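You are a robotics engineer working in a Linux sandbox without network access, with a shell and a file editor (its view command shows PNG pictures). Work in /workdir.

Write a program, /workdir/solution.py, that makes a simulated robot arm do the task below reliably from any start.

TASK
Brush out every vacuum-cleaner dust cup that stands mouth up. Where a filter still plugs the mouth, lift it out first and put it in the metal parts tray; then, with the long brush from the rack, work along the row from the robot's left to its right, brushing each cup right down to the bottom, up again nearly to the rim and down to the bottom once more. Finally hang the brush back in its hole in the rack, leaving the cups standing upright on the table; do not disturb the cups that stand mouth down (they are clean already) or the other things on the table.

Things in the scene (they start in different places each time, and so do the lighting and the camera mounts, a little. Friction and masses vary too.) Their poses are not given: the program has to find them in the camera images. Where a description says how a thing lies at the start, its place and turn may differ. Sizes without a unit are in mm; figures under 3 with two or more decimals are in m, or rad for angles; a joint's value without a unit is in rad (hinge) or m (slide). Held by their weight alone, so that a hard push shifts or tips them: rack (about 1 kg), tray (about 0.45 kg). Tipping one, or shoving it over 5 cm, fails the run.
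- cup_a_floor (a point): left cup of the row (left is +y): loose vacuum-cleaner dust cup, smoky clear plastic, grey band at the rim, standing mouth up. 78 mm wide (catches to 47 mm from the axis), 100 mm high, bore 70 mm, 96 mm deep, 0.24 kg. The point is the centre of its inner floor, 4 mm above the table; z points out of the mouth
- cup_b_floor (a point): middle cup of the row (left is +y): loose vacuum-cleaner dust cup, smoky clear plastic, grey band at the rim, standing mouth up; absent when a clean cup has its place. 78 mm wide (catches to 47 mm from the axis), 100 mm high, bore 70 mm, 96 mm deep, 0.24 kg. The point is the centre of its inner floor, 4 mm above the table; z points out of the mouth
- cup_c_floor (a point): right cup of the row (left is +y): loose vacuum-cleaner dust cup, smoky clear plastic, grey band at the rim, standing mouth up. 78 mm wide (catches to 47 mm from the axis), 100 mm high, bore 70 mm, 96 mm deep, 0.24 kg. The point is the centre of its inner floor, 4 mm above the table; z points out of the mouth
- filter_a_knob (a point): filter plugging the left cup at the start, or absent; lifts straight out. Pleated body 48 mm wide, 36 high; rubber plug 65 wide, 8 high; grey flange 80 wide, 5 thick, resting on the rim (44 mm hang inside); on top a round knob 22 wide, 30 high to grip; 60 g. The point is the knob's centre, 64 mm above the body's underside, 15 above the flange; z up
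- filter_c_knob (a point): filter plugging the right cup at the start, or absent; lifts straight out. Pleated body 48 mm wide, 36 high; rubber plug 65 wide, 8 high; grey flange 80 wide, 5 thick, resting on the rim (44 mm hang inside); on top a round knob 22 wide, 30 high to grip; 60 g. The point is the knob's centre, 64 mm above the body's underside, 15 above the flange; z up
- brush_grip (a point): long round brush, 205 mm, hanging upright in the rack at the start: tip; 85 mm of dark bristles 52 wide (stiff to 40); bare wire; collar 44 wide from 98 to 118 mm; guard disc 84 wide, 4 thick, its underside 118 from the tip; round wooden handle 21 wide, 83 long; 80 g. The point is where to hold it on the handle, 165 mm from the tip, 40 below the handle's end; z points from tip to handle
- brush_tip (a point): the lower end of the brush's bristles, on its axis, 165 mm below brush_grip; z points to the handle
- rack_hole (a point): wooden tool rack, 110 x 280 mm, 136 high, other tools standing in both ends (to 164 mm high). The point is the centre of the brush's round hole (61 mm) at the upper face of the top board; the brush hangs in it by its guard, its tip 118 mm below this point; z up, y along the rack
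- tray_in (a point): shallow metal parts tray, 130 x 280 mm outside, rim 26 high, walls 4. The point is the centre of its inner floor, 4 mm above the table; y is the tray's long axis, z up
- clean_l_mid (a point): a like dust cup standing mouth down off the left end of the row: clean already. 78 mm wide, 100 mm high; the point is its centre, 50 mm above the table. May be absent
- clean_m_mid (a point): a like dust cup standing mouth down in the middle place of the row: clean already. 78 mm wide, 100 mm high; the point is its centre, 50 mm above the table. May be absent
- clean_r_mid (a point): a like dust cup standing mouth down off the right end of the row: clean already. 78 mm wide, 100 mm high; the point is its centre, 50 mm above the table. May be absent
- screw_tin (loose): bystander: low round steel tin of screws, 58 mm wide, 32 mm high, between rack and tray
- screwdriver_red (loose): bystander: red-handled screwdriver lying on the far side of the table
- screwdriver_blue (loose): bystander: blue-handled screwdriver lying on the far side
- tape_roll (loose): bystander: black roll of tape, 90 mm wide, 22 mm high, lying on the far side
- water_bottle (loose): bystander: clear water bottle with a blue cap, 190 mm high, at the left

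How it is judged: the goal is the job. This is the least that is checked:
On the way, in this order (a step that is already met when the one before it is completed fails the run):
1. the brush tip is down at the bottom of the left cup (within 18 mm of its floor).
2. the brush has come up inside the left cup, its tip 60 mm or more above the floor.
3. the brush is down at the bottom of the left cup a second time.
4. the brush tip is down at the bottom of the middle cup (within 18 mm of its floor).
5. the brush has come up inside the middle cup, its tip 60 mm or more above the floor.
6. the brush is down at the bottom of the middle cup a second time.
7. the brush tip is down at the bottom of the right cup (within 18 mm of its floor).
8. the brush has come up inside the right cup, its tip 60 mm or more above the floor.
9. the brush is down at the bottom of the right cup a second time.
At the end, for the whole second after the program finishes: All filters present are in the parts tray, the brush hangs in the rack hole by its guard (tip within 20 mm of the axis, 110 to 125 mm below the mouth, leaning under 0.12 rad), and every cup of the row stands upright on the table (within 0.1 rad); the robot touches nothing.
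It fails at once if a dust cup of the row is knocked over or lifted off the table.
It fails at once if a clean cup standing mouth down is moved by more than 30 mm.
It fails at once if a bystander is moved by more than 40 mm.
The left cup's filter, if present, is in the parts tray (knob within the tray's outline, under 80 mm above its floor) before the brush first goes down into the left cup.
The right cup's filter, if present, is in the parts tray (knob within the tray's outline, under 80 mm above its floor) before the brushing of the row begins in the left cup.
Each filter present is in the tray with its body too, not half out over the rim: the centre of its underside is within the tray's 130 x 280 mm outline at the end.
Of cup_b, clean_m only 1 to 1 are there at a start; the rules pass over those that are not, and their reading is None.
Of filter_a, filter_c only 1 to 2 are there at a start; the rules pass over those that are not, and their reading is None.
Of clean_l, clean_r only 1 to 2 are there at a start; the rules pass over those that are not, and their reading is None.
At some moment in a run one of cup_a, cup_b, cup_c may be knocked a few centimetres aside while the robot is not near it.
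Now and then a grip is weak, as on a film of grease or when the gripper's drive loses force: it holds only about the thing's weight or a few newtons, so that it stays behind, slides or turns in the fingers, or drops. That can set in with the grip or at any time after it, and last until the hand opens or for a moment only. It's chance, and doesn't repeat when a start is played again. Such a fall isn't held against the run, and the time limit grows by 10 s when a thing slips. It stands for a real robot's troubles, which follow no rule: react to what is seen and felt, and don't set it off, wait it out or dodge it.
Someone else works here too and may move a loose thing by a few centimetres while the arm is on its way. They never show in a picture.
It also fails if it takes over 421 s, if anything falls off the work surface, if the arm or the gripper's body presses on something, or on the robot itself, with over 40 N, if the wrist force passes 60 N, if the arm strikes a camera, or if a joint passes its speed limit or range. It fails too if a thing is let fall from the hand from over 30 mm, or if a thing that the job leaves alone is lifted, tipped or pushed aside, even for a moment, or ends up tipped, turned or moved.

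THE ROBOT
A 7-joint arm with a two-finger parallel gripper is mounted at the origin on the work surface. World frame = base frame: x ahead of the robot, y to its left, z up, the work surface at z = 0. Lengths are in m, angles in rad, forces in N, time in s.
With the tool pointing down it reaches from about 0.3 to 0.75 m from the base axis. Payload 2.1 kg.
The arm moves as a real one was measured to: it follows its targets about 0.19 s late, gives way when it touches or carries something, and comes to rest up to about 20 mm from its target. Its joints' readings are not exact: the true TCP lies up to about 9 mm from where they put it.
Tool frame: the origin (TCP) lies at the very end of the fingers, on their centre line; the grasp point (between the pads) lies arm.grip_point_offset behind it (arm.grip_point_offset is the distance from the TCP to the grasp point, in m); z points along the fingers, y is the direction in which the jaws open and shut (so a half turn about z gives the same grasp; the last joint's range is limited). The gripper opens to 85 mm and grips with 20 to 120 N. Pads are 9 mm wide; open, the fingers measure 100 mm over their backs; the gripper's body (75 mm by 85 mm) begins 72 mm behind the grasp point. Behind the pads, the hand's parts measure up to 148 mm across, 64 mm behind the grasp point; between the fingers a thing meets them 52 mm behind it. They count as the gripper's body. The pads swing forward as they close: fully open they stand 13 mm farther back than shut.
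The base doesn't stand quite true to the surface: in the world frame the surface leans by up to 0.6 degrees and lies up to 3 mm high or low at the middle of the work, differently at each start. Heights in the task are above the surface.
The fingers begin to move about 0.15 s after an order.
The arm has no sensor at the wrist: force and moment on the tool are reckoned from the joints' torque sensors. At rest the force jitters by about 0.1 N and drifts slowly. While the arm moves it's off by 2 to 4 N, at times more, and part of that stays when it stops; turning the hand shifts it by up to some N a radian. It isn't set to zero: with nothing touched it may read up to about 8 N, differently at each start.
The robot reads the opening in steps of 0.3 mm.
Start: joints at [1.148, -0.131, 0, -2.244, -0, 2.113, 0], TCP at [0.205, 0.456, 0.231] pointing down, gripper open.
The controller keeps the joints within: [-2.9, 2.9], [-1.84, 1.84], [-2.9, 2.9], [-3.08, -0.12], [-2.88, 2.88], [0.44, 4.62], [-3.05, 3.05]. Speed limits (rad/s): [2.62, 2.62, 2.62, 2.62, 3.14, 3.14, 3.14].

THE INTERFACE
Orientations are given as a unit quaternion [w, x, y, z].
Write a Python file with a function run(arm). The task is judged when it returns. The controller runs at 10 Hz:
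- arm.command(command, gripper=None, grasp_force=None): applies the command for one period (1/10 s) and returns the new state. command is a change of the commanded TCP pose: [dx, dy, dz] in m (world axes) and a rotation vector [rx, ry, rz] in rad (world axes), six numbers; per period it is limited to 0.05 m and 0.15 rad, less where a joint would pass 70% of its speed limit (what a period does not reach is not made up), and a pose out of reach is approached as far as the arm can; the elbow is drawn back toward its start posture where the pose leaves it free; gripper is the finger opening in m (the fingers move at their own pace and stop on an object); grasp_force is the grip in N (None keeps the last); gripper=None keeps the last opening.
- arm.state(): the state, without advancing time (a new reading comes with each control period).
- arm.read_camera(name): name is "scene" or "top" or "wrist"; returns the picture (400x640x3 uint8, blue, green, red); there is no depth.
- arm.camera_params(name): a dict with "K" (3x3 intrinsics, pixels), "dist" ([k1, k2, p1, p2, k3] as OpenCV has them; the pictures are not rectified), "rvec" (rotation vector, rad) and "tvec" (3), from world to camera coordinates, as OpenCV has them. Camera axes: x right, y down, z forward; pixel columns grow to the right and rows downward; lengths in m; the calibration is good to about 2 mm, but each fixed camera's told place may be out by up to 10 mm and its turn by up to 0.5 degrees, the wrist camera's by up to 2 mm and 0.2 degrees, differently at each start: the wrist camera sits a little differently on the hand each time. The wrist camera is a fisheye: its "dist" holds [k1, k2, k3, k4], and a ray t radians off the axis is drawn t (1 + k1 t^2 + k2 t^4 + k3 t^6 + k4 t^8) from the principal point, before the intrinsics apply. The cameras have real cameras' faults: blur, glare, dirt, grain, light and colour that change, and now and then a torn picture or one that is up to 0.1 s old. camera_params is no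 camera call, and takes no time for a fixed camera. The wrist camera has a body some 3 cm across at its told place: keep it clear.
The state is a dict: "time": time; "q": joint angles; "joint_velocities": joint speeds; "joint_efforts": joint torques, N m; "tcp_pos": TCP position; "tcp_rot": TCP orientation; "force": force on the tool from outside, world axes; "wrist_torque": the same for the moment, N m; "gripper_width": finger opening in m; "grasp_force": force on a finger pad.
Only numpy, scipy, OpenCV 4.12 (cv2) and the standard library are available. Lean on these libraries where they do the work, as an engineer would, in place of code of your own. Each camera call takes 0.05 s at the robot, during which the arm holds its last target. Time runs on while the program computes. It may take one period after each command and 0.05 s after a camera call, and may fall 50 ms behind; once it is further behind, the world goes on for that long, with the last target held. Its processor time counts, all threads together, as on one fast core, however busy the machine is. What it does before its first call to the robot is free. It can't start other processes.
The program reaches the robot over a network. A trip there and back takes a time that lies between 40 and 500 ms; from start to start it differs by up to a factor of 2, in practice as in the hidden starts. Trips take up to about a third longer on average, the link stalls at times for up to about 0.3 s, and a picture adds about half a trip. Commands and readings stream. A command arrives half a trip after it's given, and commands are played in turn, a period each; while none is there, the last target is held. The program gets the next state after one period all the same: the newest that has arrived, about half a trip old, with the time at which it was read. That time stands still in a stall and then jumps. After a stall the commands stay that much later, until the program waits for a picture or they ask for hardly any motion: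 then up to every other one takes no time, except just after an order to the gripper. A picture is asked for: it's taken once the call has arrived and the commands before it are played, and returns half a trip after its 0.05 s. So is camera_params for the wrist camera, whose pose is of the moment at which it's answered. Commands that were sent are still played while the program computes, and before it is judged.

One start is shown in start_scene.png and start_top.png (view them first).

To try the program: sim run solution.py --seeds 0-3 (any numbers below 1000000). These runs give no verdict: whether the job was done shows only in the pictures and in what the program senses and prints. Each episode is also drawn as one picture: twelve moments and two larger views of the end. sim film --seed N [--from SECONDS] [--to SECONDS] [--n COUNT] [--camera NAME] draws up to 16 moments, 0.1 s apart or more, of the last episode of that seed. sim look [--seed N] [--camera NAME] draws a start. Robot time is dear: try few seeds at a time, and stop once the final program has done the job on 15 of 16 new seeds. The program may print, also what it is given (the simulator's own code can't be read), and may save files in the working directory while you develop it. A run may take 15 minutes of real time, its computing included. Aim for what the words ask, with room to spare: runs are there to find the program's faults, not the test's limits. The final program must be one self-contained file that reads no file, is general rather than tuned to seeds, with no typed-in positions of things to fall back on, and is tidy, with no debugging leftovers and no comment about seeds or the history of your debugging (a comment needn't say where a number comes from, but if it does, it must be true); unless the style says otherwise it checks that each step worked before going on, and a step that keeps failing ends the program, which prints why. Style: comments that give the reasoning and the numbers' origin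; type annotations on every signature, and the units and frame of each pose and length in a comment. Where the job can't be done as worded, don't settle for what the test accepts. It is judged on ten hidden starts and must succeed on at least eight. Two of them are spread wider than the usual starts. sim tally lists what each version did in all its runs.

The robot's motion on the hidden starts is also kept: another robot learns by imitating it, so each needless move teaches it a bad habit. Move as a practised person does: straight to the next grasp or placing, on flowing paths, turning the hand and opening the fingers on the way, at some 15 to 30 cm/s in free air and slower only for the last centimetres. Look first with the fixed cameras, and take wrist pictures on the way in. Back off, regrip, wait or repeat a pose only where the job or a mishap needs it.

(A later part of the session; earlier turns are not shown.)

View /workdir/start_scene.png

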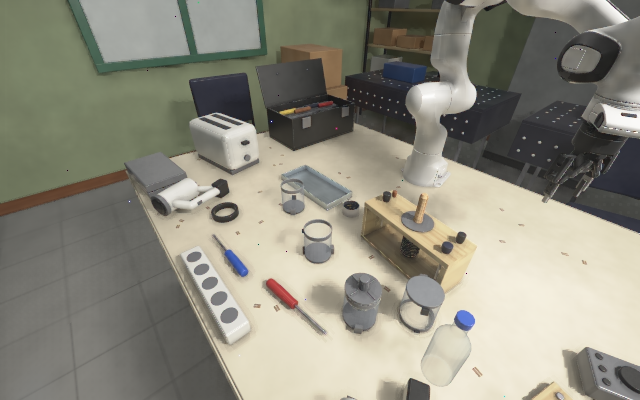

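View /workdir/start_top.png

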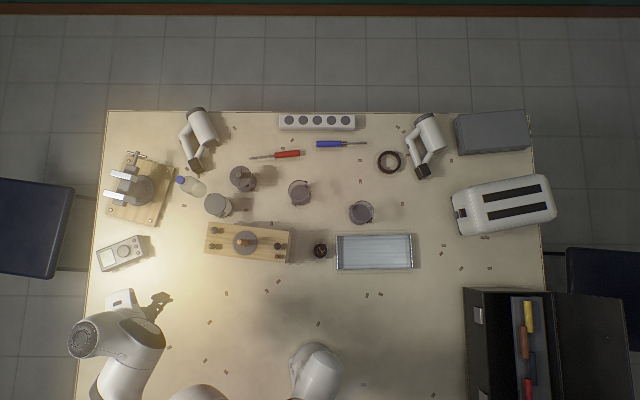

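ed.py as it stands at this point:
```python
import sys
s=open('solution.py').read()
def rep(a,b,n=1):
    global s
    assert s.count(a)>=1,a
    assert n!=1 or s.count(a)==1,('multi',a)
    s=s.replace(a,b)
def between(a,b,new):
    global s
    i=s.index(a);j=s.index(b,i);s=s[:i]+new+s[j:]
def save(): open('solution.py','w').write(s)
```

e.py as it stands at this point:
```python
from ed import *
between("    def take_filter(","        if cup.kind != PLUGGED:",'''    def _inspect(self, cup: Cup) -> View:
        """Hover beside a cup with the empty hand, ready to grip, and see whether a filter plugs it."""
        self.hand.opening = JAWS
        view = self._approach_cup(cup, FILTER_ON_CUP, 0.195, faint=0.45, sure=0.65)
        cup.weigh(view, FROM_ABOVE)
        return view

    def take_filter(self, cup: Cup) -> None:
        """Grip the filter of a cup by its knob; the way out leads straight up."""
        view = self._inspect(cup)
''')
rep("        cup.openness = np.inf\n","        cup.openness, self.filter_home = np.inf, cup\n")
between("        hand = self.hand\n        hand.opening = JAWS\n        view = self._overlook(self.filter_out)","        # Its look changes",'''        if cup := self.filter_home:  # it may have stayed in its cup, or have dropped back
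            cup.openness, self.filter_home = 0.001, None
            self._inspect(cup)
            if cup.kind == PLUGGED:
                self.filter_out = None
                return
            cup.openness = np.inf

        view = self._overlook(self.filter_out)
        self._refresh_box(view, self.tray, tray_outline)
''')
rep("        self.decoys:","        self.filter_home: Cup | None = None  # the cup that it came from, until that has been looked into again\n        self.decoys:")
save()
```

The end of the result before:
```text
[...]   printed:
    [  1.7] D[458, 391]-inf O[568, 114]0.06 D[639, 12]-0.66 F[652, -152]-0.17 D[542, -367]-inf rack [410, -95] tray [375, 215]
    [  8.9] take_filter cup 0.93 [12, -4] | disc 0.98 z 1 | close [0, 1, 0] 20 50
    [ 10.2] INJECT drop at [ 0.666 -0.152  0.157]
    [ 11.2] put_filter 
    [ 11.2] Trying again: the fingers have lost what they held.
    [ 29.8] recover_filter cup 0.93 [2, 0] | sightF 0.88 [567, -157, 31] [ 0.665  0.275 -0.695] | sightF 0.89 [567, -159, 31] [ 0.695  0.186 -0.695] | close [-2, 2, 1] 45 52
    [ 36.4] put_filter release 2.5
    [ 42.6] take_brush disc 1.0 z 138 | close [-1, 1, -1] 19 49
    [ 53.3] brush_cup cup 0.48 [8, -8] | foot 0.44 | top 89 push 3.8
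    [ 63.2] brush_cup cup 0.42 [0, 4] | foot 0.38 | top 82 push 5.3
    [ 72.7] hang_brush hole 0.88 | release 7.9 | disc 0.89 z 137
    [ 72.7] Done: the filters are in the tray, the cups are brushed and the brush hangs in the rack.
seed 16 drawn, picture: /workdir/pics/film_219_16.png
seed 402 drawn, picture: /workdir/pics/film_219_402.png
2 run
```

```bash
cd /workdir && sed -n '1,45p;160,182p;362,556p' solution.py
```

```bash
cd /workdir && sed -n '/^JAWS = /,/def _guard_at/p' solution.py; awk 'length>120{print FILENAME": "FNR}' solution.py; wc -l solution.py
```

```text
"""Brush out the dust cups that stand mouth up.

The fixed cameras give the layout (good to some 2 cm). On the way in to every grasp or insertion one wrist picture
gives the last millimetres. The job runs as a loop over what is still to do, so that after a mishap (a knocked cup,
a weak grip) it simply goes on from the state that it sees.

Units and frames: lengths in m, angles in rad, forces in N, times in s. Points, directions and rotations are in the
world (base) frame unless a comment says "tool frame" or "pixels". A thing's `base` is the point of the work
surface under its axis or middle.
"""
from __future__ import annotations

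import itertools
from collections import deque
from dataclasses import dataclass
from typing import Any, Callable, Sequence

import cv2
import numpy as np
from scipy import ndimage, optimize
from scipy.spatial.transform import Rotation, Slerp

Array = np.ndarray
Leg = tuple[Array, float]  # where a stretch of the TCP's path ends (m), and its speed (m/s)

cv2.setNumThreads(1)  # the time of all threads counts, so more of them gain nothing

UP = np.array([0.0, 0.0, 1.0])
FLAT = np.array([1.0, 1.0, 0.0])

# Sizes from the task description (m).
CUP_R, CUP_CATCH_R, CUP_H, CUP_FLOOR = 0.039, 0.047, 0.100, 0.004
FLANGE_R, FLANGE_T, KNOB_R, KNOB_H, BODY_R, FILTER_BELOW = 0.040, 0.005, 0.011, 0.030, 0.024, 0.044
GUARD_R, GUARD_T, BRISTLE_R, HANDLE_R = 0.042, 0.004, 0.026, 0.0105
TIP_TO_GUARD, TIP_TO_GRIP, BRUSH_L = 0.118, 0.165, 0.205
RACK_W, RACK_L, RACK_H, RACK_TOOLS_H, HOLE_R = 0.110, 0.280, 0.136, 0.164, 0.0305
TRAY_W, TRAY_L, TRAY_FLOOR = 0.130, 0.280, 0.004
# A filter is located by the centre of its flange and the brush by the centre of its guard (m).
FLANGE_ON_CUP = CUP_H + FLANGE_T / 2
FOOT_TO_FLANGE = FILTER_BELOW + FLANGE_T / 2
GUARD_ON_RACK = RACK_H + GUARD_T / 2
GUARD_TO_TIP = TIP_TO_GUARD + GUARD_T / 2

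OPEN, PLUGGED, CLEAN = range(3)  # a cup is mouth up, mouth up with a filter, or mouth down

    turn = Rotation.from_euler("z", yaw)
    return Outline(turn.apply(points), turn.apply(normals), weights)


# Each model's weights (squared where they go either way) add up to 1, so a perfect match scores 1. Of a cup only the
# opaque floor and the band at the rim (37 to 40.5 mm from the axis, measured in wrist pictures) show well.
OPEN_CUP = [circle(0.0405, 0.098, (0.25, 0.15)), circle(0.037, 0.098, (-0.2, -0.1)),
            circle(CUP_R, CUP_FLOOR / 2, (0.15, 0.15))]
ANY_CUP = [circle(CUP_R, CUP_H, (0.3, 0.3)), circle(CUP_R, CUP_FLOOR / 2, (0.2, 0.2))]
CUP_IN_GLARE = [circle(CUP_R, CUP_H, (0.65, 0.0)), circle(CUP_R, CUP_FLOOR / 2, (0.35, 0.0))]  # glare tints it warm
CUP_FOOT = [circle(CUP_R, CUP_FLOOR / 2, (0.4, 0.6))]
FILTER_ON_CUP = [circle(FLANGE_R, FLANGE_ON_CUP, (0.5, 0.5))]
LOOSE_FILTER = [circle(FLANGE_R, 0.0, (0.84, 0.0), either_way=True),  # perhaps grey on grey, in the tray
                circle(KNOB_R, KNOB_H, (0.55, 0.0), either_way=True)]
GUARD = [circle(GUARD_R, 0.0, (0.3, 0.7))]
HOLE = [circle(HOLE_R, RACK_H, (1.0, 0.0), either_way=True)]  # wood on wood, lit differently at each start


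def rack_outline(yaw: float) -> Model:
    """The rack's top board, turned by `yaw` (rad)."""
    return [rectangle(RACK_W, RACK_L, RACK_H, yaw, (0.0, -1.0))]


        return score, self.origin + np.append(shift, 0)


def match_cups(view: View, base: Array, slack: float) -> tuple[Array, Array]:
    """The scores and bases (m) of an open, a plugged and a clean cup at `base` +- `slack` (m); zeros if hidden."""
    sketch = Sketch(view, base, np.vstack([ring(0.046, 0, 12), ring(0.046, 0.11, 12)]), slack)
    if not sketch.visible:
        return np.zeros(3), np.array([base] * 3)
    solid = sketch.solid

    def band(low: float, high: float) -> Array:
        """The mask of the rim's band between two heights (m)."""
        return solid(0.0397, low, high) & ~(solid(0.0365, low, low) & solid(0.0365, high, high))

    mouth_up = sketch.blank()
    mouth_up[solid(CUP_R, 0, CUP_H)] = 0.2 * GREY
    clean = mouth_up.copy()
    clean[band(0, 0.01) | solid(CUP_R, CUP_H - CUP_FLOOR, CUP_H)] = GREY
    mouth_up[band(CUP_H - 0.01, CUP_H) | solid(CUP_R, 0, CUP_FLOOR)] = GREY
    plugged = mouth_up.copy()
    plugged[solid(BODY_R, CUP_H - FILTER_BELOW, CUP_H)] = 0.8 * GREY
    plugged[solid(FLANGE_R, CUP_H - 0.01, CUP_H)] = GREY
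    for radius, low, high, colour in FILTER_PARTS[3:]:
        plugged[solid(radius, FLANGE_ON_CUP + low, FLANGE_ON_CUP + high)] = colour
    scores, bases = zip(*(sketch.compare(painting) for painting in (mouth_up, plugged, clean)))
    return np.array(scores), np.array(bases)


def cup_likeness(view: View, base: Array) -> Array:
    """How much the picture at `base` (m) is like an open, a plugged and a clean cup; zeros if hidden."""
    return match_cups(view, base, 0.004)[0]


@dataclass
class Sighting:
    """A pose in which a filter or the brush may be."""
    score: float
    centre: Array  # of the flange or guard (m)
    axis: Array  # unit vector toward the knob or handle


def sight(view: View, parts: Sequence[Part], centre: Array, axes: Array, slack: float, strict: bool) -> Sighting:
    """The best match of a turned thing within `slack` of `centre` (m), with its axis along one of `axes`."""
    best = Sighting(0.0, centre, UP)
    for axis in axes:
        tilt = tilt_to(axis)
        bounds = np.vstack([ring(radius + 0.008, z, 12) for radius, *ends, _ in parts for z in ends])
        sketch = Sketch(view, centre, tilt.apply(bounds), slack)
        if not sketch.visible:
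            continue
        painting = sketch.blank()
        for radius, low, high, colour in parts if axis @ (view.eye - centre) > 0 else parts[::-1]:  # far ones first
            painting[sketch.solid(radius, low, high, tilt)] = colour
        score, place = sketch.compare(painting, strict)
        if score > best.score:
            best = Sighting(score, place, axis)
    return best


def cone(lean: float, count: int) -> Array:
    """Unit vectors all round that lean by `lean` (rad) from the vertical."""
    return ring(np.sin(lean), np.cos(lean), count)


# How a fallen filter lies, worked out from its sizes: (lean of its axis in rad, height of the flange's centre in m).
# It rests on the edges of body and flange, about level with its body propped on something, or on flange and knob.
FILTER_LIES = ((np.radians(70), 0.0385), (np.radians(89), FLANGE_R), (np.radians(134), 0.0305))


def sight_filter(view: View, around: Array, slack: float, turns: int) -> list[Sighting]:
    """For each way to rest, the best match of a loose filter on a floor within `slack` of its point `around` (m)."""
    # The wide margin takes in bare table, by which the edges' strength is judged.
    score, centre = Search(view, around + FOOT_TO_FLANGE * UP, slack, 0.002, 0.12).best(LOOSE_FILTER)
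    lying = [sight(view, FILTER_PARTS, around + height * UP, cone(lean, turns), slack, strict=True)
             for lean, height in FILTER_LIES]
    # The hand's shadow is round too, but soft: under half of its step lies within 3 mm, against 0.7 or more.
    rings = centre + np.array([ring(FLANGE_R + offset, 0.0) for offset in (-0.009, -0.003, 0.003, 0.009)])
    far_in, near_in, near_out, far_out = view.sample(view.layers, rings)[..., 0]
    sharp = np.abs(near_out - near_in).mean() > 0.6 * np.abs(far_out - far_in).mean()
    return [Sighting((score + 0.15) * sharp, centre, UP), *lying]  # outlines score 0.15 lower than paintings


# ----------------------------------------------------------------------------------------------------------------
# The layout
# ----------------------------------------------------------------------------------------------------------------

@dataclass(eq=False)
class Cup:
    """What is believed about one dust cup."""
    base: Array  # m
    cover: int  # what it is if not open: PLUGGED at the row's ends, CLEAN elsewhere
    openness: float  # evidence summed over all pictures; infinite where there is no doubt
    brushed: bool = False
    missed_at: Array | None = None  # its base (m) when the brush last seemed to have missed it

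    @property
    def kind(self) -> int:
        """OPEN, PLUGGED or CLEAN."""
        return OPEN if self.openness > 0 else self.cover

    def weigh(self, view: View, bias: float = 0.0) -> None:
        """Add the evidence of one more picture, with a `bias` toward open."""
        if (likeness := cup_likeness(view, self.base)).any():
            self.openness += likeness[OPEN] - likeness[self.cover] + bias


@dataclass(eq=False)
class Box:
    """The rack or the tray."""
    base: Array  # m
    yaw: float  # of its long axis from the y axis (rad)
    size: tuple[float, float]  # width and length (m)

    def local(self, points: Array) -> Array:
        """World points in the box's frame (m)."""
        return Rotation.from_euler("z", -self.yaw).apply(points - self.base)

    def world(self, points: Array) -> Array:
        """Points of the box's frame in the world (m)."""
        return self.base + Rotation.from_euler("z", self.yaw).apply(points)

    def outward(self, points: Array) -> Array:
        """The level vector (m) from the nearest point of the footprint to each point; zero inside."""
        half = np.append(self.size, np.inf) / 2
        return (points - self.world(np.clip(self.local(points), -half, half))) * FLAT

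    def distance(self, points: Array) -> Any:
        """Horizontal distance (m) of points from the footprint."""
        return np.linalg.norm(self.outward(points), axis=-1)


# The rows that the task allows, from left to right: one or two clean cups off the ends, one or two filters.
ROWS = [left + (a, b, c) + right
        for left, right in (((CLEAN,), ()), ((), (CLEAN,)), ((CLEAN,), (CLEAN,)))
        for a, c in ((PLUGGED, OPEN), (OPEN, PLUGGED), (PLUGGED, PLUGGED))
        for b in (OPEN, CLEAN)]
# The part of the bench that is searched: the arm's reach ahead of it and some more (centre, half sizes; m).
BENCH_CENTRE, BENCH_REACH = np.array([0.53, 0.0, 0.0]), np.array([0.27, 0.58])


def vote(top: View, scene: View, spot: Array) -> tuple[Array, Array]:
    """The evidence (positive if likely) for an open, a plugged and a clean cup near `spot`, and their bases (m).

    From above a cup's floor can be taken for its top, 2 cm off, and the scene camera may disagree by 1 cm more.
    The last two lines are a logistic fit to some 140 trial starts, rounded and made a little lenient.
    """
    from_above, bases = match_cups(top, spot, 0.024)
    votes = from_above + match_cups(scene, spot, 0.035)[0]
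    lid = bases[CLEAN] + np.array([ring(radius, CUP_H) for radius in np.linspace(0.006, 0.03, 5)])
    mottle = top.sample(top.layers, lid)[..., 0].std()  # only a clean cup is plain on top
    votes[CLEAN] -= 0.2 * np.log((mottle + 0.01) / 0.08)
    return votes - [0.68, 0.72, 0.75], bases


def survey(top: View, scene: View) -> tuple[Box, Box, list[Cup]]:
    """Find the rack, the tray and the cups (from left to right) in the fixed cameras."""
    yaws = np.radians(np.arange(-36, 37, 4))
    search = Search(top, BENCH_CENTRE, BENCH_REACH, 0.005, 0.16)
    rack_score, base, yaw = search.best_turned(rack_outline, yaws)
    rack = Box(base, yaw, (RACK_W, RACK_L))
    tray_score, base, yaw = search.best_turned(tray_outline, yaws)
    tray = Box(base, yaw, (TRAY_W, TRAY_L))

    # Round things seen from above are the candidates.
    search = Search(top, BENCH_CENTRE, BENCH_REACH, 0.003)
    spots: list[Array] = []
    for _, spot in search.peaks(ANY_CUP, 14, 0.04) + search.peaks(CUP_IN_GLARE, 14, 0.04):
        if min(rack.distance(spot), tray.distance(spot)) > 0.02 and all(apart(spot, other) > 0.03 for other in spots):
            spots.append(spot)
    spots.sort(key=lambda spot: -spot[1])
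    votes, bases = map(np.array, zip(*(vote(top, scene, spot) for spot in spots)))
    likely = np.sort(np.argsort(-votes.max(axis=1))[:9])

    best, row, kinds = -np.inf, (), ()  # the allowed row that fits best
    for some in itertools.chain(itertools.combinations(likely, 4), itertools.combinations(likely, 5)):
        if all(apart(spots[a], spots[b]) > 0.06 for a, b in itertools.combinations(some, 2)):
            for pattern in ROWS:
                if len(pattern) == len(some) and (total := votes[some, pattern].sum()) > best:
                    best, row, kinds = total, some, pattern
    if not row or rack_score < 0.45 or tray_score < 0.3 or votes[row, kinds].min() < -0.3:
        raise Setback("the fixed cameras do not show the rack, the tray and the row of cups")

    cups = []
    for place, (index, kind) in enumerate(zip(row, kinds), -1 if kinds[0] == CLEAN else 0):
        cover = PLUGGED if place in (0, 2) else CLEAN
        margin = max(0.02, abs(votes[index, OPEN] - votes[index, cover])) if 0 <= place <= 2 else np.inf
        cups.append(Cup(bases[index, kind], cover, margin if kind == OPEN else -margin))
    return rack, tray, cups


# ----------------------------------------------------------------------------------------------------------------
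# Moving
# ----------------------------------------------------------------------------------------------------------------

PERIOD = 0.1  # s
```

```text
JAWS = 0.055  # m; leaves 16 mm on each side of knob or handle and keeps the hand narrow
CLEARANCE = 0.03  # m above things, and nearly that beside them: the fixed cameras' error and the rounded corners
KNOCK = 0.21  # m that a cup may have been knocked; mostly it is under 90 mm, but 190 mm were seen
STAYED = 0.025  # m; a cup that is found no farther than this from where it was expected has not been knocked
FROM_ABOVE = 0.08  # seen straight from above, open cups gave evidence of about 0 in trials and filters under -0.15
TRIES = 4  # setbacks in a row that end the program


class Job:
    """The state of the work, and its steps."""

    def __init__(self, arm: Any) -> None:
        self.top, self.rack, self.tray, self.cups = self._survey(arm)
        self.hand = Hand(arm)
        self.grip_offset = arm.grip_point_offset  # m
        self.surface = 0.0  # its height (m) as last measured near the work
        self.exit: list[Leg] = []  # the way out of where the hand is, with which the next travel begins
        self.in_tray: list[Array] = []  # the filters there (m, tray's frame)
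        self.filter_out: Array | None = None  # where a filter that is neither on a cup nor in the tray was last (m)
        self.filter_home: Cup | None = None  # the cup that it came from, until that has been looked into again
        self.decoys: list[Array] = []  # what was mistaken for a dropped filter from afar (m)
        self.filter_hang = 0.0  # how far (m) the lowest point of a held filter is below the TCP
        self.dock: Box | Cup = self.rack  # what the brush stands in, or last stood in
        self.brush_hung, self.brush_held = True, False
        self.brush_lost: Array | None = None  # where the hand was (m) when it lost the brush
        self.brush_slid = False  # in the fingers, since it was gripped
        self.guard_in_hand, self.axis_in_hand = np.zeros(3), UP  # tool frame: centre (m), unit vector to the tip

    @staticmethod
    def _survey(arm: Any) -> tuple[View, Box, Box, list[Cup]]:
        """The top view and the layout, from fresh pictures if a pair is spoilt."""
        for attempt in itertools.count(1):
            top, scene = (View(arm.read_camera(name), arm.camera_params(name)) for name in ("top", "scene"))
            try:
                return top, *survey(top, scene)
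            except Setback:
                if attempt == TRIES:
                    raise

    # -- Getting about ---------------------------------------------------------------------------------------------

    def _beside(self, base: Array, distance: float, height: float) -> Array:
        """The point `height` above the surface and `distance` from `base` (m) that brings the camera over it."""
        return base * FLAT + facing(base).apply([distance, 0, 0]) + (self.surface + height) * UP

    def _skyline(self, points: Array, radius: float) -> Array:
        """The height (m) of whatever a load of `radius` (m) would pass over at each point."""
        things = [(self.rack.distance(points), RACK_TOOLS_H)]
        things += [(apart(points, cup.base) - FLANGE_R, CUP_H + FLANGE_T + KNOB_H)
                   for cup in self.cups if cup.kind == PLUGGED]
        if not self.brush_held:
            spread = HANDLE_R if self.dock is self.rack else 0.065  # in a cup the brush may lean
            things.append((apart(points, self.dock.base) - spread, RACK_H - TIP_TO_GUARD + BRUSH_L))
        lowest = CUP_H + FLANGE_T  # a cup may have been knocked anywhere since it was last seen
        return np.max([np.where(distance < radius + 0.025, top, lowest) for distance, top in things], axis=0)

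    def _travel(self, end: Array, rot: Rotation, below: float = 0.0, radius: float = 0.04) -> None:
        """Go to `end` (m), or as low over it as is safe, with a load that hangs `below` the TCP (m).

        Seen from above the way is straight; seen from the side it is a string pulled taut over the skyline.
        """
        legs, self.exit = self.exit, []
        start = legs[-1][0] if legs else self.hand.goal
        line = np.linspace(start, end, 41)
        line[:, 2] = np.maximum(self._skyline(line, radius) + below + CLEARANCE, line[:, 2])
        corners = [0]
        while (at := corners[-1]) < len(line) - 1:
            slopes = (line[at + 1:, 2] - line[at, 2]) / np.arange(1, len(line) - at)
            corners.append(at + 1 + np.flatnonzero(slopes > slopes.max() - 1e-9)[-1])
        self.hand.move(legs + [(point, FAST) for point in line[corners]], rot)

    def _look_from(self, point: Array) -> View:
        """Bring the fingertips, or the brush's tip if it is held, to a point (m) and take a wrist picture."""
        if not self.brush_held:
            self._travel(point, facing(point))
            return self.hand.look()
        end, rot = self._brush_pose(point)
        self._travel(end, rot, end[2] - point[2] + 0.005, BRISTLE_R + 0.004)
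        view = self.hand.look()
        self._check_brush(view)
        return view

    def _overlook(self, base: Array) -> View:
        """A wide picture of all around `base` (m), from above the tallest things and pulled in to stay in reach."""
        point = self._beside(base, 0.13 if self.brush_held else 0.07, 0.22 if self.brush_held else 0.29)
        point[:2] *= min(1.0, 0.69 / np.hypot(*point[:2]))
        return self._look_from(point)

    def _set_down(self, legs: list[Leg], contact: Array, rot: Rotation, early: float = 0.012) -> None:
        """Lower the load through `legs` until it touches, expected with the TCP at `contact` or `early` above (m).

        The aim lies 5 mm deeper: that covers the error in height, and the soft arm turns it into only some 5 N.
        """
        try:
            self.hand.move(legs + [(contact + 0.012 * UP, BRISK), (contact - 0.005 * UP, CREEP)], rot, pressing=True)
        except Blocked:
            if self.hand.pos[2] > contact[2] + early:
                raise

    def _pinch(self, grasp: Array, rot: Rotation, clear: float, width: float) -> None:
        """Come in along the fingers to the TCP pose (`grasp`, `rot`), from `clear` out, and grip `width` (m)."""
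        hand, back = self.hand, -rot.apply(UP)
        out = np.clip(hand.goal[2] - grasp[2] - 0.01, clear + 0.02, clear + 0.035)
        self.exit = [(grasp + (clear + 0.02) * back, BRISK)]
        hand.move([(grasp + out * back, BRISK), (grasp + 0.015 * back, BRISK), (grasp, SLOW)], rot)
        hand.settle()
        opening, closed = hand.opening, hand.close()
        if not width - 0.007 < closed < width + 0.006:
            hand.release(opening)
            raise Setback(f"the fingers closed to {closed * 1000:.0f} mm instead of {width * 1000:.0f} mm")
        hand.held_width = closed

    # -- Keeping track of the cups ---------------------------------------------------------------------------------

    def _find_cup(self, view: View, cup: Cup, model: Model, reach: float, least: float) -> tuple[float, Array] | None:
        """The score and base (m) of the nearest match within `reach` (m) that scores `least` and can be this cup."""
        others = np.array([other.base for other in self.cups if other is not cup])
        matches = Search(view, cup.base * FLAT + self.surface * UP, reach, 0.002).peaks(model, 8, 0.05)
        for score, base in sorted(matches, key=lambda match: apart(match[1], cup.base)):
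            if score < least or apart(others, base).min() < 0.04:
                continue
            if apart(base, cup.base) < STAYED:
                return score, base
            # Farther off the outline is not enough. The filters in the tray, the brush's guard and the tape roll have
            # one just as good. The tape is most like a clean cup, and got up to 0.32 as any other kind in trials.
            likeness = cup_likeness(view, base)
            on_table = min(self.tray.distance(base), self.rack.distance(base)) > 1e-6
            if on_table and likeness[cup.kind] > np.clip(likeness[CLEAN] - 0.05, 0.15, 0.45):
                return score, base
        return None

    def _approach_cup(self, cup: Cup, model: Model, height: float, faint: float, sure: float) -> View:
        """Hover `height` (m) high beside a cup and place it in the picture, following it if it has been knocked.

        From 47 mm beside it the camera sees the whole rim past fingers and guard. A cup that was knocked under
        them scores less than `sure` and gets a second look; with less than `faint` it is sought from higher up.
        """
        for _ in range(3):
            view = self._look_from(self._beside(cup.base, 0.047, height))
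            if found := self._find_cup(view, cup, model, 0.09, faint):
                before, (score, cup.base) = cup.base, found
                if score > sure or apart(cup.base, before) < STAYED:
                    return view
            else:
                self._seek_cup(cup)
        raise Setback("a cup does not show clearly from above")

    def _seek_cup(self, cup: Cup) -> None:
        """Find a knocked cup from high up: over its old place, and failing that over what the hand hid there."""
        for place in (cup.base, self._beside(cup.base, 0.1, 0.0)):
            view = self._overlook(place)
            if found := self._find_cup(view, cup, ANY_CUP, KNOCK, 0.4):
                cup.base = found[1]
                return
        raise Setback("a cup is not to be seen near its place")

    def _refresh_cups(self, view: View, but: Cup | None = None) -> None:
        """Update the place and kind of the cups that a wrist picture shows aslant, where one can see into them."""
        for cup in self.cups:
            if cup is but or cup.brushed or not 0.2 < view.slant(cup.base + CUP_H * UP) < 0.9:
                continue
            if found := self._find_cup(view, cup, ANY_CUP, 0.04 if cup.openness == -np.inf else 0.09, 0.42):
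                cup.base = found[1]
                cup.weigh(view)

    def _refresh_box(self, view: View, box: Box, model: Callable[[float], Model]) -> None:
        """Update the pose of the rack or the tray if the picture shows enough of it."""
        search = Search(view, box.base * FLAT + self.surface * UP, 0.06, 0.003, 0.16)
        score, base, yaw = search.best_turned(model, box.yaw + np.radians(np.arange(-12, 13, 2)))
        if score > 0.3:
            box.base, box.yaw = base, yaw

    # -- The filters -----------------------------------------------------------------------------------------------

    def _inspect(self, cup: Cup) -> View:
        """Hover beside a cup with the empty hand, ready to grip, and see whether a filter plugs it."""
        self.hand.opening = JAWS
        view = self._approach_cup(cup, FILTER_ON_CUP, 0.195, faint=0.45, sure=0.65)
        cup.weigh(view, FROM_ABOVE)
        return view

    def take_filter(self, cup: Cup) -> None:
        """Grip the filter of a cup by its knob; the way out leads straight up."""
        view = self._inspect(cup)
        if cup.kind != PLUGGED:  # the fixed cameras were wrong
            return
        cup.base, share = snap_disc(view, FILTER_ON_CUP, cup.base)
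        if share < 0.4:
            raise Setback("the filter's flange does not show clearly")
        self.surface = cup.base[2]
        self._refresh_cups(view, but=cup)
        grasp = cup.base + (CUP_H + FLANGE_T + 0.0065) * UP  # the fingertips stay just clear of the flange
        self._pinch(grasp, facing(grasp), KNOB_H, 2 * KNOB_R)
        cup.openness, self.filter_home = np.inf, cup
        self.exit = [(self.hand.goal + 0.015 * UP, 0.08), (self.hand.goal + (FILTER_BELOW + 0.03) * UP, BRISK)]
        self.filter_out, self.filter_hang = grasp, self.hand.pos[2] - cup.base[2] - (CUP_H - FILTER_BELOW)

    def put_filter(self) -> None:
        """Carry the held filter to a free spot of the tray and set it down."""
        hand, hang = self.hand, self.filter_hang
        # Two flanges need 80 mm between their axes; the spots stay near the middle, away from the tray's neighbours.
        more = any(cup.kind == PLUGGED for cup in self.cups)
        spots = np.array([(0, y, 0) for y in ((0.05,) if more else (0.0, -0.05, 0.05, -0.085, 0.085))])
        room = np.min([np.minimum(apart(spots, other), 0.095) for other in self.in_tray or [np.ones(3)]], axis=0)
        spot = spots[np.argmax(room)]
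        above = self.tray.world(spot) * FLAT + (hang + CUP_H + FLANGE_T + CLEARANCE) * UP
        self._travel(above, facing(above), hang, FLANGE_R)
        view = hand.look()
        view.hide(hand.pos + ring(FLANGE_R + 0.003, FOOT_TO_FLANGE - hang))
        self._refresh_box(view, self.tray, tray_outline)
        contact = self.tray.world(spot) * FLAT + (self.surface + TRAY_FLOOR + hang) * UP
        # A filter that has slid down in the fingers touches early, by the knob's height at most.
        self._set_down([(contact + 0.11 * UP, BRISK), (contact + 0.05 * UP, 0.2)], contact, facing(contact), 0.025)
        hand.hold(2, SIDEWAYS)
        hand.release(hand.held_width + 0.022)
        self.in_tray.append(spot)
        self.filter_out = None
        self.exit = [(hand.goal + 0.045 * UP, BRISK)]

    def _is_new(self, view: View, centre: Array) -> bool:
        """Whether what a view shows at `centre` (m) is none of the round things that are accounted for."""
        known = [cup.base + z * UP for cup in self.cups for z in (0, CUP_H)]
        known += [self.tray.world(spot) + FOOT_TO_FLANGE * UP for spot in self.in_tray] + self.decoys
        hits = view.at_height(np.array(known + [self._guard_at(self.rack)]), centre[2])
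        # The tape and the tin pass for the black plug, but they were there from the start. So was the dark tray.
        spot, around = (self.top.sample(self.top.layers, centre + np.array([ring(radius, 0) for radius in radii]))
                        for radii in ((0.01, 0.02, 0.03, 0.04, 0.05), (0.08, 0.12)))
        was_black = np.mean(spot[..., 0] < np.median(around[..., 0]) - 0.7) > 0.1
        return apart(hits, centre).min() > 0.035 and not (was_black and self.tray.distance(centre) > 1e-6)

    def _sight_filter(self, view: View, spots: Array, slack: float, turns: int) -> tuple[Sighting, float] | None:
        """The loose filter if it is within `slack` of one of `spots` (m), and the height (m) of what it rests on."""
        best, most = None, 0.0
        for spot, on_rack in itertools.product(spots, (False, True)):
            floor = self.surface + on_rack * RACK_H
            if view.slant(spot * FLAT) > 0.8 or (on_rack and self.rack.distance(spot) > slack):
                continue
            for found in sight_filter(view, spot * FLAT + floor * UP, slack, turns):
                # In trials filters scored over 0.6. Some clutter does too, so the nearer to the fall the better.
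                merit = found.score - 0.6 * apart(found.centre, self.filter_out)
                supported = on_rack == (self.rack.distance(found.centre) < 1e-6)
                if found.score > 0.6 and merit > most and supported and self._is_new(view, found.centre):
                    best, most = (found, floor), merit
        return best

    def recover_filter(self) -> None:
        """Find the filter that was lost and get it into the tray."""
        if cup := self.filter_home:  # it may have stayed in its cup, or have dropped back
            cup.openness, self.filter_home = 0.001, None
            self._inspect(cup)
            if cup.kind == PLUGGED:
                self.filter_out = None
                return
            cup.openness = np.inf

        view = self._overlook(self.filter_out)
        self._refresh_box(view, self.tray, tray_outline)
        # Its look changes with the line of sight, so the surroundings are searched in squares of 12 cm.
        tiles = self.filter_out + 0.12 * np.array(list(itertools.product(range(-2, 3), range(-2, 3), [0])))
        if not (rough := self._sight_filter(view, tiles, 0.06, 16)):
            self.filter_out = (self.filter_out + self.tray.base) / 2  # it flew the way that the hand was going
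            raise Setback("the dropped filter is not to be seen")
        centre = rough[0].centre
        view = self._look_from(self._beside(centre, 0.047, centre[2] + 0.15))
        if not (close := self._sight_filter(view, centre[None], 0.03, 48)):
            self.decoys.append(centre)
            raise Setback("what seemed to be the dropped filter is something else")
        found, floor = close
        self.filter_out = found.centre
        ends = self.tray.local(found.centre + np.outer([-FOOT_TO_FLANGE, KNOB_H / 2], found.axis))
        if np.all(np.abs(ends[:, :2]) < np.array(self.tray.size) / 2 - 0.012):  # it fell into the tray
            self.in_tray.append(self.tray.local(found.centre) * FLAT)
            self.filter_out = None
            return
        self._pick_up_filter(found, floor)

    def _pick_up_filter(self, found: Sighting, floor: float) -> None:
        """Grip a stray filter that rests at height `floor` (m) from above, by whichever end points up."""
        standing, by_knob = found.axis[2] > 0.9, found.axis[2] > 0
        along, width = (0.022, 2 * KNOB_R) if by_knob else (-0.028, 2 * BODY_R)  # from the flange's centre (m)
        grasp = found.centre + along * found.axis - 0.012 * UP
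        # The jaws go across a lying filter's axis. Of the turns that do, take the least that leaves them room.
        usual = facing(grasp)
        across = np.arctan2(*found.axis[1::-1]) - usual.as_euler("xyz")[2]
        turns = np.radians([0, 30, -30, 60, -60, 90]) if standing else [(across + np.pi / 2) % np.pi - np.pi / 2]
        for turn in turns:
            rot = Rotation.from_euler("z", turn) * usual
            fingers = grasp + rot.apply([(0, side * (width / 2 + 0.03), 0) for side in (-1, 1)])
            room = [apart(fingers, cup.base).min() - CUP_CATCH_R for cup in self.cups]
            if floor > self.surface or min(*room, self.rack.distance(fingers).min()) > 0.005:
                break
        else:
            raise Setback("the dropped filter lies too close to a cup or the rack to be gripped")
        self.hand.opening = width + 0.03
        self._pinch(grasp, rot, 0.07, width)
        self.filter_hang = self.hand.pos[2] - floor

    # -- The brush -------------------------------------------------------------------------------------------------

    def _guard_at(self, dock: Box | Cup) -> Array:
1295 solution.py
```

```bash
cd /workdir && cat > e.py <<'P'
from ed import *
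rep("    # The hand's shadow is round too, but soft: under half of its step lies within 3 mm, against 0.7 or more.\n",
"    # The hand's shadow is round too, but soft: 0.4 of its step lay within 3 mm in trials, of a flange's 0.7 or more.\n")
rep("            cup.openness, self.filter_home = 0.001, None\n","            cup.openness, self.filter_home = 0.0, None  # the next picture alone decides\n")
rep("        # Two flanges need 80 mm between their axes; the spots stay near the middle, away from the tray's neighbours.\n",
"        # Two flanges need 80 mm between their axes. The spots (m, tray's frame) stay near the middle, away from\n        # the tray's neighbours.\n")
save()
P
python3 e.py; awk 'length>120{print FILENAME": "FNR}' solution.py; python3 - <<'P'
import ast
t=ast.parse(open('/workdir/solution.py').read())
for n in ast.walk(t):
    if isinstance(n,ast.FunctionDef):
        if n.returns is None or any(a.annotation is None for a in n.args.args if a.arg!='self'): print('unannotated',n.name)
P
cp solution.py final_candidate.py; sim run solution.py --seeds 500-507
```

```text
seed 500: ran (67.3 s, 0.53 s of it while the program computed)
  peaks (forces smoothed over 0.04 s; joint_speed as a share of its limit): {'wrist_N': 8.43, 'joint_speed': 0.29}; upsets: ['tray was moved 22 mm at 13.1 s']
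  printed:
    Done: the filters are in the tray, the cups are brushed and the brush hangs in the rack.
seed 501: ran (60.23 s, 0.47 s of it while the program computed)
  peaks (forces smoothed over 0.04 s; joint_speed as a share of its limit): {'wrist_N': 7.88, 'joint_speed': 0.31}; upsets: ['cup_c knocked at 11.8 s']
  printed:
    Done: the filters are in the tray, the cups are brushed and the brush hangs in the rack.
seed 502: ran (54.77 s, 0.47 s of it while the program computed)
  peaks (forces smoothed over 0.04 s; joint_speed as a share of its limit): {'wrist_N': 8.42, 'joint_speed': 0.28}; upsets: ['tray was moved 20 mm at 3.4 s', 'cup_a knocked at 48.7 s']
  printed:
    Done: the filters are in the tray, the cups are brushed and the brush hangs in the rack.
seed 503: ran (51.44 s, 0.53 s of it while the program computed)
  peaks (forces smoothed over 0.04 s; joint_speed as a share of its limit): {'wrist_N': 12.16, 'joint_speed': 0.28}; upsets: ['cup_c knocked at 48.7 s']
  printed:
    Done: the filters are in the tray, the cups are brushed and the brush hangs in the rack.
seed 504: ran (68.28 s, 0.56 s of it while the program computed)
  peaks (forces smoothed over 0.04 s; joint_speed as a share of its limit): {'wrist_N': 8.09, 'joint_speed': 0.33}; upsets: ['cup_a knocked at 47.5 s']
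  printed:
    Done: the filters are in the tray, the cups are brushed and the brush hangs in the rack.
seed 505: ran (75.48 s, 0.52 s of it while the program computed)
  peaks (forces smoothed over 0.04 s; joint_speed as a share of its limit): {'wrist_N': 7.63, 'joint_speed': 0.31}; upsets: ['cup_c knocked at 23.6 s']
  printed:
    Done: the filters are in the tray, the cups are brushed and the brush hangs in the rack.
seed 506: ran (57.92 s, 0.41 s of it while the program computed)
  peaks (forces smoothed over 0.04 s; joint_speed as a share of its limit): {'wrist_N': 8.41, 'joint_speed': 0.28}; upsets: ['tray was moved 34 mm at 7.2 s', 'cup_c knocked at 30.8 s']
  printed:
    Done: the filters are in the tray, the cups are brushed and the brush hangs in the rack.
seed 507: ran (63.67 s, 0.55 s of it while the program computed)
  peaks (forces smoothed over 0.04 s; joint_speed as a share of its limit): {'wrist_N': 7.58, 'joint_speed': 0.39}; upsets: ['cup_b knocked at 13.5 s']
  printed:
    Done: the filters are in the tray, the cups are brushed and the brush hangs in the rack.
seed 500 drawn, picture: /workdir/pics/film_227_500.png
seed 501 drawn, picture: /workdir/pics/film_227_501.png
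seed 502 drawn, picture: /workdir/pics/film_227_502.png
seed 503 drawn, picture: /workdir/pics/film_227_503.png
seed 504 drawn, picture: /workdir/pics/film_227_504.png
seed 505 drawn, picture: /workdir/pics/film_227_505.png
seed 506 drawn, picture: /workdir/pics/film_227_506.png
seed 507 drawn, picture: /workdir/pics/film_227_507.png
8 run
```

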